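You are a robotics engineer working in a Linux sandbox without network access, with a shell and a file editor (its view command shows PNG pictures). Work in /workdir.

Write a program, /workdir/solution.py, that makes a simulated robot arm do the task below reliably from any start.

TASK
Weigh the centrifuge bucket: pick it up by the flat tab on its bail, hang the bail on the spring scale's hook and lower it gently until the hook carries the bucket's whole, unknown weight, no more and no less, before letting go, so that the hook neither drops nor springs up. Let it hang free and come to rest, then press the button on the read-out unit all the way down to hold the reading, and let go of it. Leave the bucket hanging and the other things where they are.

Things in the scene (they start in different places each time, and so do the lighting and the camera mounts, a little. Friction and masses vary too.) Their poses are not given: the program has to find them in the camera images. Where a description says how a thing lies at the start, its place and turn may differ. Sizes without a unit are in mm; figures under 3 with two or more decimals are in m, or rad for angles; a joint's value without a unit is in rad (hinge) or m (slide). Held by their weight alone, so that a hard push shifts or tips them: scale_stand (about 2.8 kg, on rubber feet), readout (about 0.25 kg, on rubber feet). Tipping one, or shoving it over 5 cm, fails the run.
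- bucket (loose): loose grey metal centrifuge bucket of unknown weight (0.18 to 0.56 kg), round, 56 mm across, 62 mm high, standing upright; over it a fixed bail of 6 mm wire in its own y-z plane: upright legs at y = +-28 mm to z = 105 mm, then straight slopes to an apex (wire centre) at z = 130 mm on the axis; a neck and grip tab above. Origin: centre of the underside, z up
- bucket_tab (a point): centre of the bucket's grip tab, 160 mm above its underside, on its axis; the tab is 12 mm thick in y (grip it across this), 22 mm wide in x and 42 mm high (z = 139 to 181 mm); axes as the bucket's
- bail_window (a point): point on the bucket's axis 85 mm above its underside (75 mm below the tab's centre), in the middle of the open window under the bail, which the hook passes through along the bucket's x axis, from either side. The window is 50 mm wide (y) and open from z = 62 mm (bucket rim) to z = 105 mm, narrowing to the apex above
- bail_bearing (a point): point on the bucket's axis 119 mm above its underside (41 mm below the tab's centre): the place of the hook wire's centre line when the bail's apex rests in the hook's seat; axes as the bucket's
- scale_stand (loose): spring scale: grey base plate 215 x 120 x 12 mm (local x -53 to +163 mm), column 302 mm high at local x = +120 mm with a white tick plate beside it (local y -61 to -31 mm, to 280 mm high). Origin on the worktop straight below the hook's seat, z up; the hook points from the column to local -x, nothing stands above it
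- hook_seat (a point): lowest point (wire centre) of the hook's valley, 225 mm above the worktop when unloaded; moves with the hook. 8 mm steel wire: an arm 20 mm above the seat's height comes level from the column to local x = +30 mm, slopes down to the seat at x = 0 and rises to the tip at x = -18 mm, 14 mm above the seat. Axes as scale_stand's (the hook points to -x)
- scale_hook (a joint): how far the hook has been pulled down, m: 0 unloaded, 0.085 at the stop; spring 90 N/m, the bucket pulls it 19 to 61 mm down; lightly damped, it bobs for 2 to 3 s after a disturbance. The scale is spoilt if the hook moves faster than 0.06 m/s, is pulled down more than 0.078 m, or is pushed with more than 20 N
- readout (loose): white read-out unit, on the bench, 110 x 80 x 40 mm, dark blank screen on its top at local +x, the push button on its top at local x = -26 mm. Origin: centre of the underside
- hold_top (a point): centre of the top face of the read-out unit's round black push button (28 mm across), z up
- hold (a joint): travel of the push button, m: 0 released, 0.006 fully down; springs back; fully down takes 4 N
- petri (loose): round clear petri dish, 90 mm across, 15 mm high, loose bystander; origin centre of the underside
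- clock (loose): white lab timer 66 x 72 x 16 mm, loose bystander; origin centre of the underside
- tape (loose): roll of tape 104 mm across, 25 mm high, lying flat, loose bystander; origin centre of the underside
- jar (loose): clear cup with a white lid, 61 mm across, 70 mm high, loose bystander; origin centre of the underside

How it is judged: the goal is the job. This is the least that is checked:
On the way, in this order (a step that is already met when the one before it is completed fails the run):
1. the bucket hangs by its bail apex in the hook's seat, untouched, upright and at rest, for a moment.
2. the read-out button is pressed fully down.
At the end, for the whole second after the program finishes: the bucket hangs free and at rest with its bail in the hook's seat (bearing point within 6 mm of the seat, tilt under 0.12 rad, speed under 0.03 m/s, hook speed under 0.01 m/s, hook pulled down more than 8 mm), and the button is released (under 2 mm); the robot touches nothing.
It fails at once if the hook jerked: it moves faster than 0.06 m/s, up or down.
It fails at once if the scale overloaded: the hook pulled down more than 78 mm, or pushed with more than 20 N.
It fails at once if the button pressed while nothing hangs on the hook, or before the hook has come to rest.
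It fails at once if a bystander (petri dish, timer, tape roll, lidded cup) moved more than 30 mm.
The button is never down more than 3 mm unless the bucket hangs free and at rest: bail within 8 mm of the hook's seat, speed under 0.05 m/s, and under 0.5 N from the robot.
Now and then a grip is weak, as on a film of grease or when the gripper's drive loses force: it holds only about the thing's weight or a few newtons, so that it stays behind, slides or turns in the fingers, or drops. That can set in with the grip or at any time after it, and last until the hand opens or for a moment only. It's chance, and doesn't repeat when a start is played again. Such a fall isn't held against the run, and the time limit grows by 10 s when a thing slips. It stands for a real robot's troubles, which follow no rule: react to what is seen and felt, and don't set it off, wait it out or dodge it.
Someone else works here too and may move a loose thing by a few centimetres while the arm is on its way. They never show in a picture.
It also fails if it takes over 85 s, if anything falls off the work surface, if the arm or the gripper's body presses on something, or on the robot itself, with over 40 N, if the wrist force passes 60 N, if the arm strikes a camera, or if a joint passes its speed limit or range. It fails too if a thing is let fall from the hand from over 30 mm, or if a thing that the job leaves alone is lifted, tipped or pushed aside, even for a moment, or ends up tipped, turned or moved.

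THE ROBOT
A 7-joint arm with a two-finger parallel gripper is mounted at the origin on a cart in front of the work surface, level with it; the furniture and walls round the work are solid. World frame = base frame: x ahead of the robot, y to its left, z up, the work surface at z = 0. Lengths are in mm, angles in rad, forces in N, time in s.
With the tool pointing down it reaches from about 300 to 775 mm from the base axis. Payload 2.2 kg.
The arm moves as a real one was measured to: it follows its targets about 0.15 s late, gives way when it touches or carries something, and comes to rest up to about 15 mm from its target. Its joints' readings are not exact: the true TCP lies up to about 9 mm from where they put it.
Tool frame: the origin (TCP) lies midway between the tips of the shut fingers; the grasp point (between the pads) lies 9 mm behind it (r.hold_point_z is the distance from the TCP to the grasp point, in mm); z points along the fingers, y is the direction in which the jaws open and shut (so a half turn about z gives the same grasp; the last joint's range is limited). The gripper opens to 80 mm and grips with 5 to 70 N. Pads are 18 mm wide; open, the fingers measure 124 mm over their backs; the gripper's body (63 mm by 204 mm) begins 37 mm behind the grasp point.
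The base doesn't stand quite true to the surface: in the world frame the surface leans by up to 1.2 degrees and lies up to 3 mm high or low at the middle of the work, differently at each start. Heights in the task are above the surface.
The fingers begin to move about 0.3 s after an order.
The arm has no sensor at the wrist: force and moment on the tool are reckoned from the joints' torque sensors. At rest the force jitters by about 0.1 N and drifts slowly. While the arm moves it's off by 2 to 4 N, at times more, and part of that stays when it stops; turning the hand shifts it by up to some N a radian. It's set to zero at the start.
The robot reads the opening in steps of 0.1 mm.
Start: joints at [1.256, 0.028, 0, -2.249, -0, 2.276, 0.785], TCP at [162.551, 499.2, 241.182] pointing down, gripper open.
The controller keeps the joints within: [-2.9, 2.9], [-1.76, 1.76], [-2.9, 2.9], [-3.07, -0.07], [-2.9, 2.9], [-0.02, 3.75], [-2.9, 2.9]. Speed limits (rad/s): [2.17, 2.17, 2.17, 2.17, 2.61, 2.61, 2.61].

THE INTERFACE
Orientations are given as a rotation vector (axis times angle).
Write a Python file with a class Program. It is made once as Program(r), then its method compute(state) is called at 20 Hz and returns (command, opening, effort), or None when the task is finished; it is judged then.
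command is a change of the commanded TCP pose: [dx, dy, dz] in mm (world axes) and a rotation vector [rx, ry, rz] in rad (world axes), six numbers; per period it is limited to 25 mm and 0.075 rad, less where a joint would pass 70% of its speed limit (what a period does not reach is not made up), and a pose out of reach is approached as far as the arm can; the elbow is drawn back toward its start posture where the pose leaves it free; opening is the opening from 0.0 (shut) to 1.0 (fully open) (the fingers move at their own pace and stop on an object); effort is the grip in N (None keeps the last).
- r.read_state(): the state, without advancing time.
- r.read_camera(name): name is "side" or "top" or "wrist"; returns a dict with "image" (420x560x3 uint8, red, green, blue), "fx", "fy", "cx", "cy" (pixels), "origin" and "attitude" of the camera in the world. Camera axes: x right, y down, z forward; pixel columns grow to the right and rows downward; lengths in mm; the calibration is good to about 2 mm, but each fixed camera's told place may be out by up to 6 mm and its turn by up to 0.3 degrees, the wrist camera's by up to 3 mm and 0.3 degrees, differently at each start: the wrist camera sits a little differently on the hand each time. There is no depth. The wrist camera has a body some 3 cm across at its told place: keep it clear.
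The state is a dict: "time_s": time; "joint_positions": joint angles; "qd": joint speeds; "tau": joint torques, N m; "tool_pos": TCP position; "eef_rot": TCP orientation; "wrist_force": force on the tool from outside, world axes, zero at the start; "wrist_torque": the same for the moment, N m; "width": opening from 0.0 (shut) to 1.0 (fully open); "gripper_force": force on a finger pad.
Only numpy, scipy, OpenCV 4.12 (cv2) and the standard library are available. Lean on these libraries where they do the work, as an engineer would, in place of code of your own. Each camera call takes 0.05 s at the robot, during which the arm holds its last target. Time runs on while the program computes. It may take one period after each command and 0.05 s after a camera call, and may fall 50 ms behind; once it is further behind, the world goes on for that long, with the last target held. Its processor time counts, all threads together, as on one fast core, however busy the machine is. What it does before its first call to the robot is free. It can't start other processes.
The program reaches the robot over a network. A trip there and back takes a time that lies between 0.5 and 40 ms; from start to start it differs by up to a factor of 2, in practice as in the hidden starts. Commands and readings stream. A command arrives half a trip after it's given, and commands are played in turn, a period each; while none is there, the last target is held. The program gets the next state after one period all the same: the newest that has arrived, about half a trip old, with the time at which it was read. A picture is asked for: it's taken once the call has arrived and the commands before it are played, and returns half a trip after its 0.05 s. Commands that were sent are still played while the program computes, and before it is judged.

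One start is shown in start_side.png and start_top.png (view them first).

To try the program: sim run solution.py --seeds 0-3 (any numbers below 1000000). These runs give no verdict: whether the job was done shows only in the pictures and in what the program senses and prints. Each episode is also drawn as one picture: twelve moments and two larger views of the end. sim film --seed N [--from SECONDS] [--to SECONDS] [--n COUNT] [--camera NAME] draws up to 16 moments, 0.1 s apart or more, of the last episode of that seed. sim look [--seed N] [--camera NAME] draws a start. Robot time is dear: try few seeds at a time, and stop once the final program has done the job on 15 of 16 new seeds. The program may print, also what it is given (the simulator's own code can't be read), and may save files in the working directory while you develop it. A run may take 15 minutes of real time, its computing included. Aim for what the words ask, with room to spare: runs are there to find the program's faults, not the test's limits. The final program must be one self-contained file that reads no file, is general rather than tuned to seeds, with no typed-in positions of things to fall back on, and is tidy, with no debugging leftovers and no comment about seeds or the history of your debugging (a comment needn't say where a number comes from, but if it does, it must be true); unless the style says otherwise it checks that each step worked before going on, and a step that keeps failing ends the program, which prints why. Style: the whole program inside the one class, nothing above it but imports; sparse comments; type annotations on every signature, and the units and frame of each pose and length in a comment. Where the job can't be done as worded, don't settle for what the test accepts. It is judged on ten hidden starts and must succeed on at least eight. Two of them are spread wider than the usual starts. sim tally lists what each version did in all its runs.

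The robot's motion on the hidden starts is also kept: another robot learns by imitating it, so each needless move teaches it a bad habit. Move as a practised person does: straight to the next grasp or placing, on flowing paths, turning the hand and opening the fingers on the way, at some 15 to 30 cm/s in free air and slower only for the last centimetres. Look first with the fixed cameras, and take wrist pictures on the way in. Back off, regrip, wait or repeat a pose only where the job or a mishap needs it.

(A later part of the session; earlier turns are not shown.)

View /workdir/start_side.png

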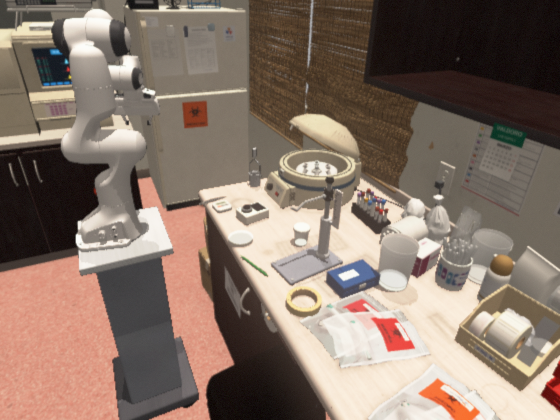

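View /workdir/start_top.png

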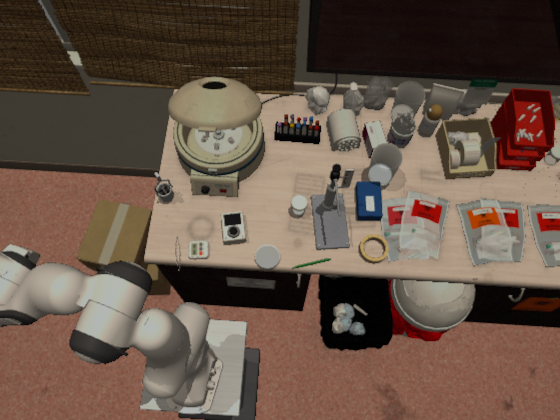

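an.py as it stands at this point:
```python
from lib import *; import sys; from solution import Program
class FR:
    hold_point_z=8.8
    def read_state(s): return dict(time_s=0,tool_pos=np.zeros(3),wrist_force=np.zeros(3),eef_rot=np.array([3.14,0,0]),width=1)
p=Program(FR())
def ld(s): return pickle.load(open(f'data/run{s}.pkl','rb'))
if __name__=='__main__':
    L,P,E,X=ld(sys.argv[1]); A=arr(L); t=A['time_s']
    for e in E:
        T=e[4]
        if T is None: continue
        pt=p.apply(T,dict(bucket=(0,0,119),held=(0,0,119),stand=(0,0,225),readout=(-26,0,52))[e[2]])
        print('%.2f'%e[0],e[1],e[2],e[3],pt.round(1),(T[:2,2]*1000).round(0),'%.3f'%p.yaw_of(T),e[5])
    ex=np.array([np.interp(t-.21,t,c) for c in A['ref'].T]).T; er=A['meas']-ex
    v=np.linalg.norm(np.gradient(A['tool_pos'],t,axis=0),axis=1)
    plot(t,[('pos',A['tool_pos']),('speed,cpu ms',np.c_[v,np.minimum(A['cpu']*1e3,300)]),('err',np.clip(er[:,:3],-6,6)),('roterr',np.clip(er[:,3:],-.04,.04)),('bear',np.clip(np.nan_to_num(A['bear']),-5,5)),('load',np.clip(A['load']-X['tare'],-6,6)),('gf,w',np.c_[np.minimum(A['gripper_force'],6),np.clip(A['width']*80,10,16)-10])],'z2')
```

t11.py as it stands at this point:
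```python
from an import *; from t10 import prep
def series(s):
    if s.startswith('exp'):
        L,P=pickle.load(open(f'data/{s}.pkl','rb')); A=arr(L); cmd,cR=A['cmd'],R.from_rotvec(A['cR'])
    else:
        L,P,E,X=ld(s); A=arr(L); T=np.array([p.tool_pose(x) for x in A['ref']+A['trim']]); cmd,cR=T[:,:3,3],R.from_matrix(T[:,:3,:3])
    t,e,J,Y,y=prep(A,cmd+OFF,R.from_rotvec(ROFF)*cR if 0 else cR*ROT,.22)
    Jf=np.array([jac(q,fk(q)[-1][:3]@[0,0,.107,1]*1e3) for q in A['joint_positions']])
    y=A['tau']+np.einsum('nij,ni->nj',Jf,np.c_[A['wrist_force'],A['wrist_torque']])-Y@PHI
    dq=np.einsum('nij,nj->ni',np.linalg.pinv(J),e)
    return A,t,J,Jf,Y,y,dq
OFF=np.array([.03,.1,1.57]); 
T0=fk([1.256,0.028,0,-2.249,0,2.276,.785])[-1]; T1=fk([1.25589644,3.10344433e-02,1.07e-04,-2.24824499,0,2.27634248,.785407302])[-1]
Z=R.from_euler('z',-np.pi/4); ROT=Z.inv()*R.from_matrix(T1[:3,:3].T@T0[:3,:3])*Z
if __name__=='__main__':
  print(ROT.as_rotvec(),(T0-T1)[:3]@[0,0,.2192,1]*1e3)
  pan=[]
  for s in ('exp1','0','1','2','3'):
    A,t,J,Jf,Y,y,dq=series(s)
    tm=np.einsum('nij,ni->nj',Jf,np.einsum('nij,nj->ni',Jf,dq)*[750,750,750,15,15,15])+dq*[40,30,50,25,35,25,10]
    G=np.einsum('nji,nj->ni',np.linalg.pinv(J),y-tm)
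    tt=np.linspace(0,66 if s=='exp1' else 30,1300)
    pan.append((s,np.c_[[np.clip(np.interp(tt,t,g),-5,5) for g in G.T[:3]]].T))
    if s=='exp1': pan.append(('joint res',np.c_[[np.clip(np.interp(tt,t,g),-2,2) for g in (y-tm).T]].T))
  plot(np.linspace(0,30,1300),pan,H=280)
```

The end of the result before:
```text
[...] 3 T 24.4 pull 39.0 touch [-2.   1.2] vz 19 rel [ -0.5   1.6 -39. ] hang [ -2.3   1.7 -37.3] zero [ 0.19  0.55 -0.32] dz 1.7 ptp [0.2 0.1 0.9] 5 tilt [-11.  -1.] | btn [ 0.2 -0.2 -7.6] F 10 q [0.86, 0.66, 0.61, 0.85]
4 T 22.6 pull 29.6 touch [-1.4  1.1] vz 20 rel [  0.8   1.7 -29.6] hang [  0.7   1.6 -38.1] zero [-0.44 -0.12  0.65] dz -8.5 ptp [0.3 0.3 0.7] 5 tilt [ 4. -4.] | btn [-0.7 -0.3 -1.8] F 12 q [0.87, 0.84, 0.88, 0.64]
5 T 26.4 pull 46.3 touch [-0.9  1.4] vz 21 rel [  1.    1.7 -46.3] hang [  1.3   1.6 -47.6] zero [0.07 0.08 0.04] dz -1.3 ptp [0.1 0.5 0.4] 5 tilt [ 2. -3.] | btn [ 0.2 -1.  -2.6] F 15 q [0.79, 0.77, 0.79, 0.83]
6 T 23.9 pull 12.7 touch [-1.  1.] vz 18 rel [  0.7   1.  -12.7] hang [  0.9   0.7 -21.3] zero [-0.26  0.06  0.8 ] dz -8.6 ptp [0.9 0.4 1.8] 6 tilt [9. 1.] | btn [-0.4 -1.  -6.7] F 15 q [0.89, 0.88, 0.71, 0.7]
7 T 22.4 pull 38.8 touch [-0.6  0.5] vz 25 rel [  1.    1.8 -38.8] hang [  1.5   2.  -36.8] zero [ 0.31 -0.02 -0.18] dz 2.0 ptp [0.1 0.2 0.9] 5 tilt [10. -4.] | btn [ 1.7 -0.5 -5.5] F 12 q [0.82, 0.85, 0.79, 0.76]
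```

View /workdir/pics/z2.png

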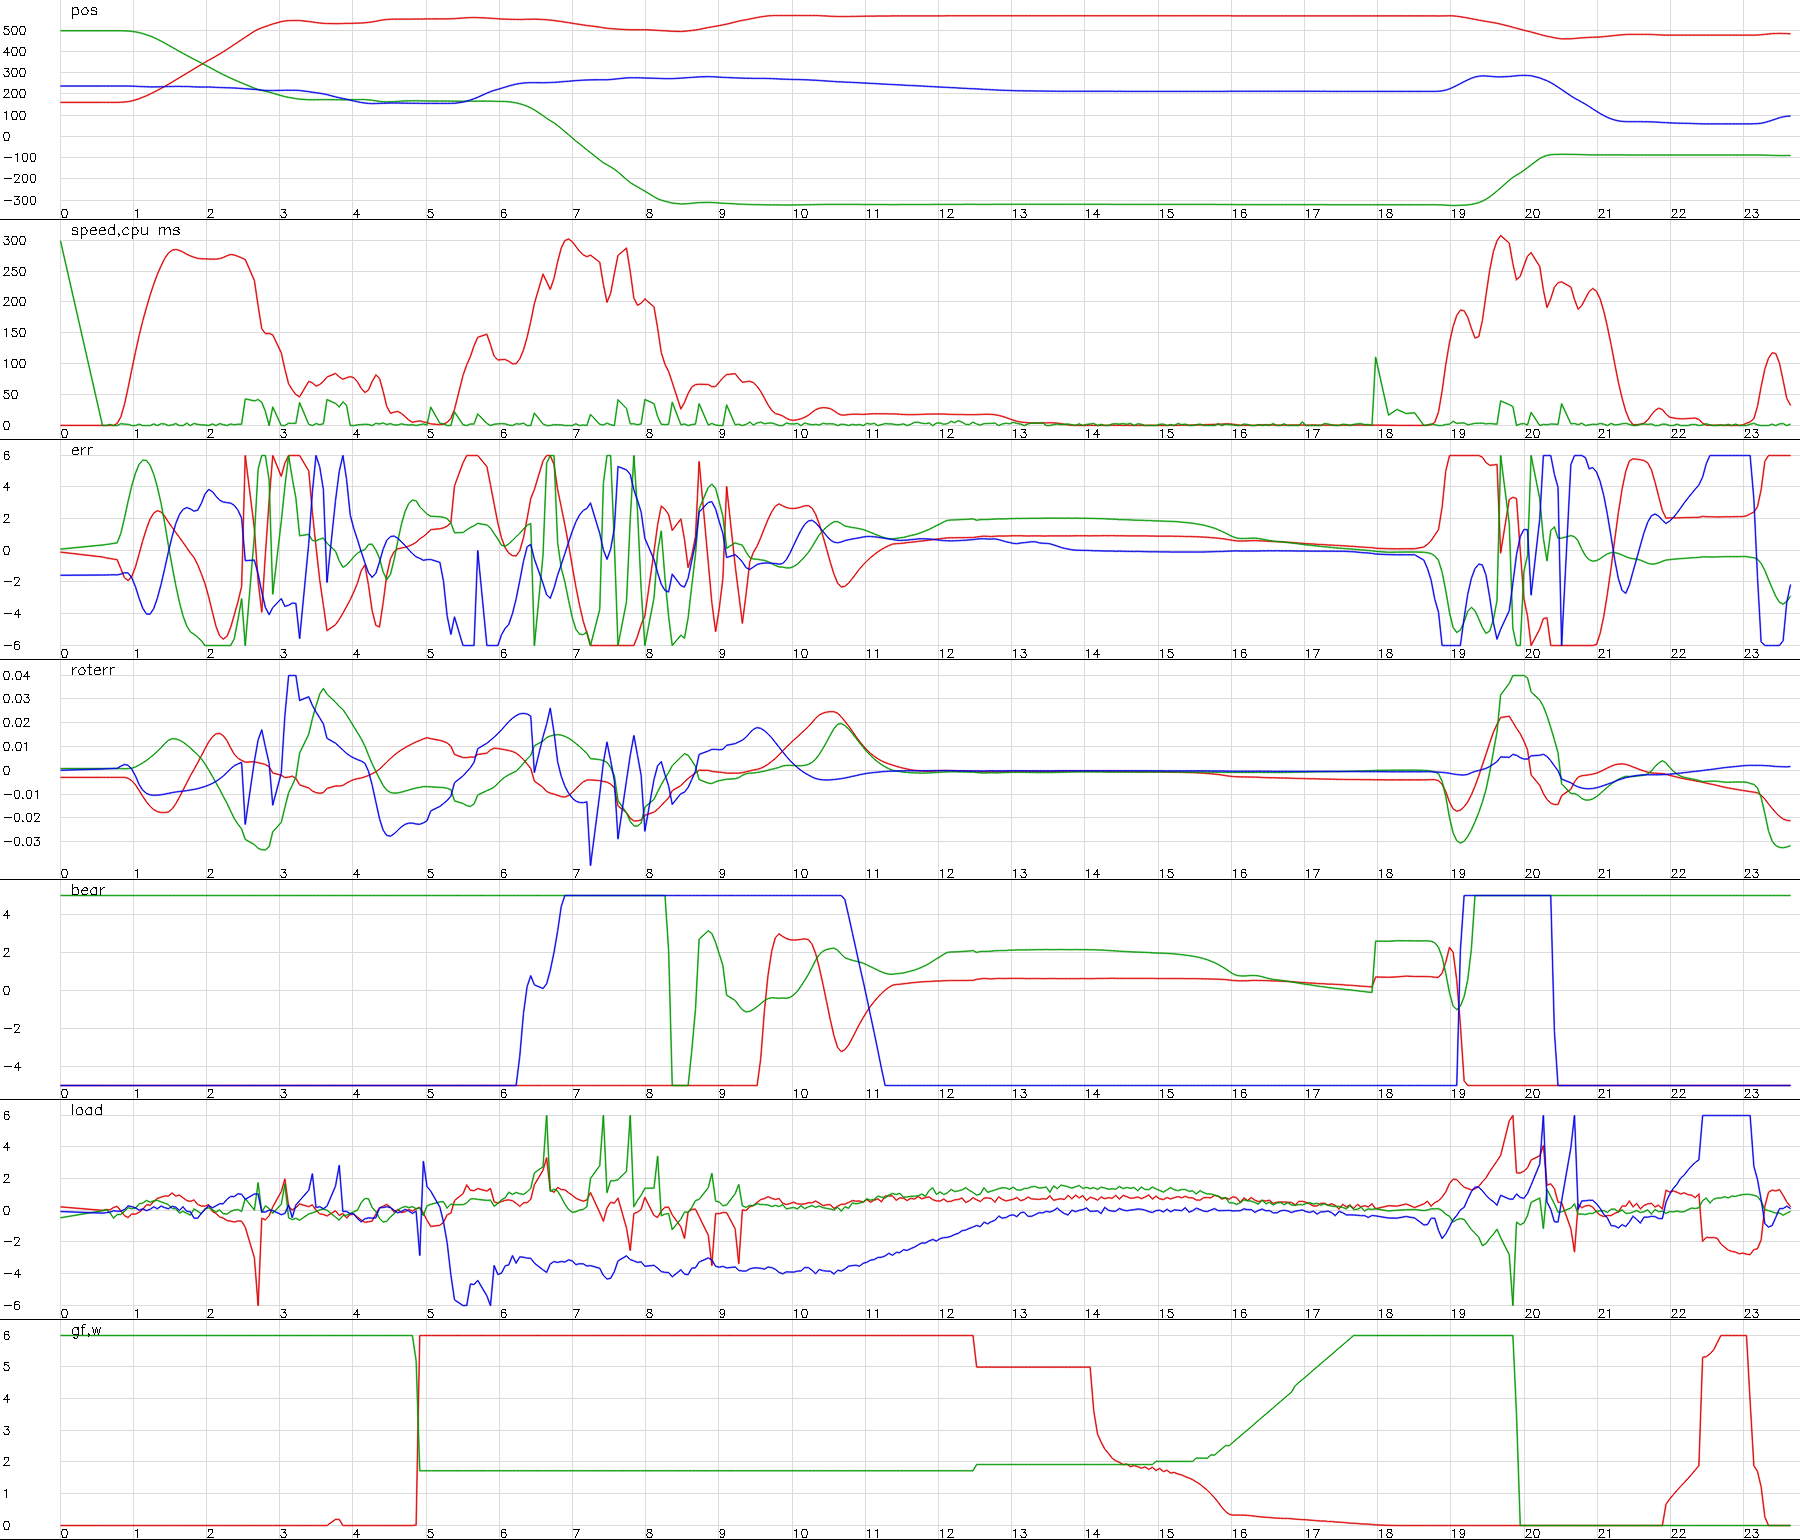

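```bash
cd /workdir; cat > t14.py <<'E'
from an import *
pan=[]; tt=np.linspace(-6,.5,400)
for s in sys.argv[1:]:
    L,P,E,X=ld(s); A=arr(L); t=A['time_s']; t0=t[A['tag']=='lift'][0]; z=A['load'][A['tag']=='watch'][-4:].mean(0)
    v=np.linalg.norm(np.gradient(A['tool_pos'],t,axis=0),axis=1)
    print(s,'hook',z.round(2),'start',A['load'][1:4].mean(0).round(2),'tare',X['tare'].round(2),'q',A['joint_positions'][A['tag']=='lift'][0].round(2),A['joint_positions'][A['tag']=='watch'][0].round(2),'tilt',(X['things']['stand'][:2,2]*1e3).round(0))
    pan.append((s,np.c_[np.clip(np.interp(tt,t-t0,A['load'][:,2]-z[2]),-2,2),np.interp(tt,t-t0,v/200),np.interp(tt,t-t0,A['width'])]))
plot(tt,pan)
E
python3 t14.py 2 3 4 5 6 7; python3 an.py 2 | head -8
```

View /workdir/pics/z.png

```text
2 hook [-0.42 -0.82 -0.26] start [-0.66 -0.89  0.02] tare [-0.69 -0.85  0.16] q [ 0.47  0.3  -0.18 -2.13  0.1   2.45  0.54] [-0.49  0.41 -0.03 -1.79  0.03  2.22  0.42] tilt [-9.  1.]
3 hook [-1.73 -0.02  0.03] start [-1.47 -0.37  0.03] tare [-1.92 -0.56  0.34] q [ 0.5   0.31 -0.19 -2.14  0.08  2.46 -1.08] [-0.53  0.41 -0.04 -1.78  0.01  2.21  0.11] tilt [-3.  8.]
4 hook [ 0.55  0.17 -0.33] start [ 0.42  1.17 -0.54] tare [ 0.99  0.3  -0.98] q [ 0.62  0.11 -0.24 -2.43  0.03  2.53 -0.51] [-0.56  0.42 -0.05 -1.73 -0.    2.16  0.13] tilt [13. 17.]
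5 hook [-0.04 -1.1  -0.49] start [-0.26 -1.36 -0.02] tare [-0.1  -1.19 -0.53] q [ 0.01  0.38 -0.26 -2.04  0.17  2.4  -1.77] [-0.61  0.34 -0.02 -1.92  0.02  2.27 -0.31] tilt [ 1. -5.]
6 hook [ 0.97 -0.37 -0.36] start [ 0.82  0.29 -0.41] tare [ 1.23 -0.44 -1.17] q [ 0.11  0.23 -0.33 -2.25  0.12  2.45 -1.68] [-0.58  0.46 -0.05 -1.63  0.01  2.1  -0.12] tilt [16. 12.]
7 hook [-0.84 -0.85 -0.1 ] start [-0.85 -1.1   0.15] tare [-1.15 -0.84  0.07] q [ 0.23  0.07 -0.31 -2.48  0.05  2.56 -0.69] [-0.43  0.62 -0.03 -1.44  0.02  2.07  0.23] tilt [-14.   1.]
2.80 3 bucket True [539.1 173.9 127.7] [-14.  -3.] 0.483 [0.79]
2.97 4 bucket True [538.1 175.4 128.1] [-16.  -3.] 0.490 [0.86]
3.34 5 bucket True [537.7 175.9 128. ] [-17.  -3.] 0.482 [0.95]
3.96 6 bucket True [554.3 166.8 128.2] [-17.  -3.] 0.488 [0.22, 0.92]
5.13 7 held True [-2.2  0.  30. ] [12. -4.] -0.013 [0.79]
5.45 8 held True [-1.9 -0.2 29.7] [13. -6.] -0.011 [0.91]
5.78 9 held True [-1.8 -0.2 29.6] [12. -7.] -0.008 [0.9]
6.54 10 held True [-1.8 -0.2 29.7] [12. -7.] -0.007 [0.9]
```

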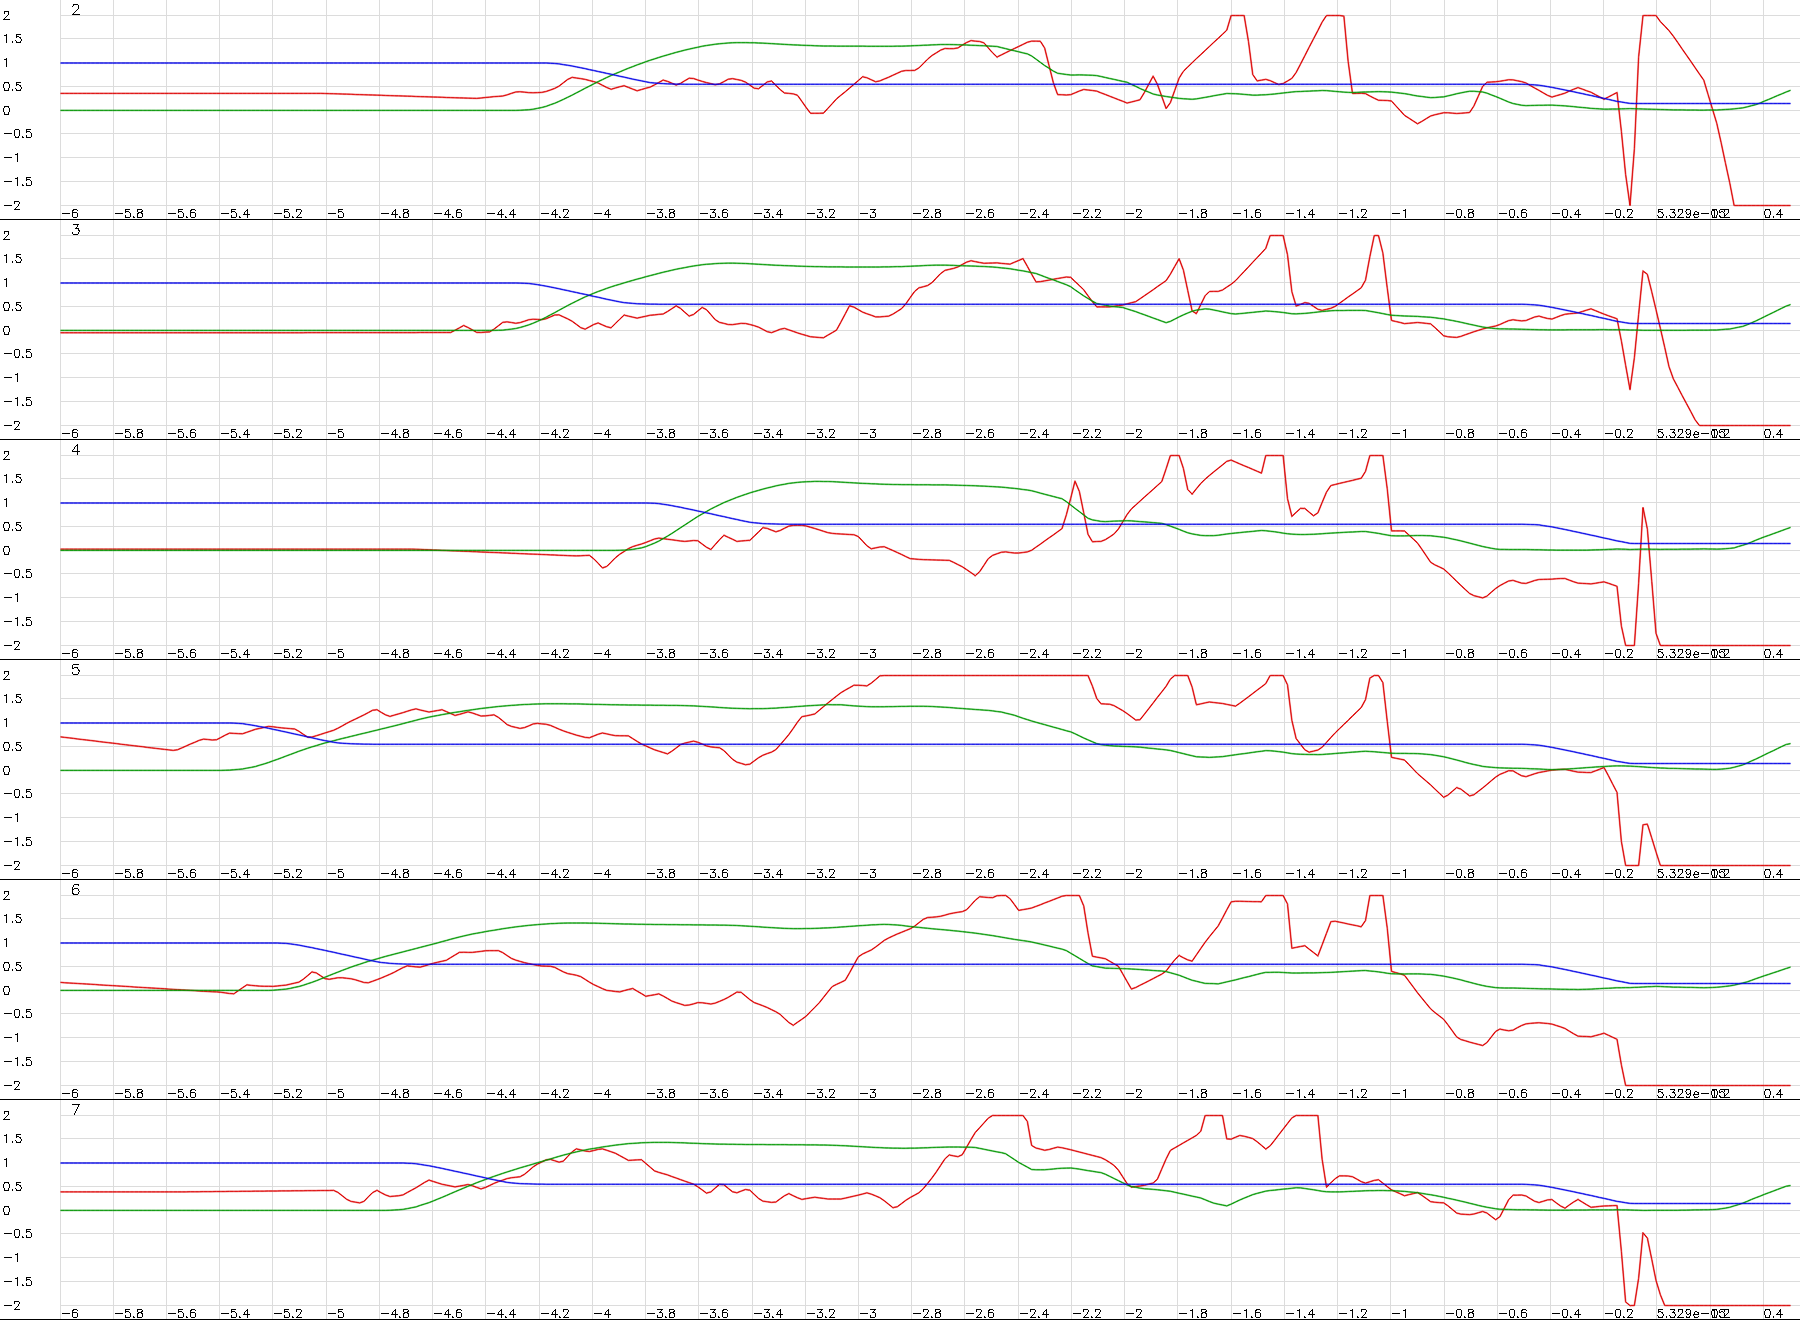

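```bash
cd /workdir; cat > t15.py <<'E'
from t11 import *
Kq=np.array([40,30,50,25,35,25,10.]); Dq=np.array([4,6,5,5,3,2,1.])
def gt(q,g,phi=PHI):
    Ts=fk(q); Y=np.zeros((7,28)); g=np.array(g)*9.81
    for k,T in enumerate(Ts):
        for j in range(k+1):
            z,o=Ts[j][:3,2],Ts[j][:3,3]; Y[j,4*k]=z@np.cross(T[:3,3]-o,g)
            for a in range(3): Y[j,4*k+1+a]=z@np.cross(T[:3,a],g)
    return Y@phi
def res(st,cmd):
    q=st['joint_positions']; T=p.pose(st['tool_pos'],st['eef_rot']); C=p.tool_pose(cmd)
    e=np.r_[(C-T)[:3,3]/1e3,p.turn_of(C@np.linalg.inv(T))]; J=jac(q,st['tool_pos']); Jf=jac(q,fk(q)[-1][:3]@[0,0,.107,1]*1e3); dq=np.linalg.pinv(J)@e
    return q,Jf,st['tau']+Jf.T@np.r_[st['wrist_force'],st['wrist_torque']]-gt(q,(0,0,1))-Jf.T@((Jf@dq)*[750,750,750,15,15,15])-Kq*dq
if __name__=='__main__':
    S=[load(i)['state'] for i in range(48)]
    Rr=np.array([res(s,np.array([162.551,499.2,241.182,0,0,1.256]))[2] for s in S])
    print(Rr.mean(0),Rr.std(0)); U,sv,Vt=np.linalg.svd(Rr-Rr.mean(0)); print(sv/48**.5); print(Vt[:4])
    q=S[0]['joint_positions']; print('tilt dirs',gt(q,(.01,0,0)),gt(q,(0,.01,0)),sep='\n')
    for j in range(7): print('off',j,gt(q+np.eye(7)[j]*.01,(0,0,1))-gt(q,(0,0,1)))
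    print(np.std([s['joint_positions'] for s in S],0)*1e3)
E
python3 t15.py
```

```text
[ 0.022  0.065  0.03  -0.094 -0.01   0.002 -0.063] [0.306 0.243 0.293 0.119 0.01  0.021 0.01 ]
[0.427 0.265 0.011 0.01  0.01  0.01  0.007]
[[ 0.711 -0.153  0.681 -0.08  -0.011 -0.014  0.003]
 [ 0.123  0.883  0.123  0.43   0.012  0.068 -0.005]
 [-0.209 -0.263  0.223  0.443 -0.183  0.57  -0.532]
 [ 0.59  -0.134 -0.613  0.311 -0.068 -0.193 -0.346]]
tilt dirs
[-0.283  0.069 -0.274  0.032  0.004  0.005 -0.   ]
[ 0.081  0.212  0.08   0.098  0.003  0.016 -0.   ]
off 0 [ 0.  0. -0. -0. -0. -0. -0.]
off 1 [ 0.    -0.221  0.009 -0.104 -0.004 -0.017  0.   ]
off 2 [ 0.     0.011  0.009  0.    -0.     0.    -0.   ]
off 3 [ 0.    -0.102  0.     0.102  0.004  0.017 -0.   ]
off 4 [ 0.    -0.004 -0.     0.004 -0.003 -0.    -0.   ]
off 5 [ 0.    -0.017  0.     0.017 -0.     0.017 -0.   ]
off 6 [ 0.  0. -0. -0. -0. -0.  0.]
[0.004 0.015 0.004 0.005 0.004 0.005 0.004]
```

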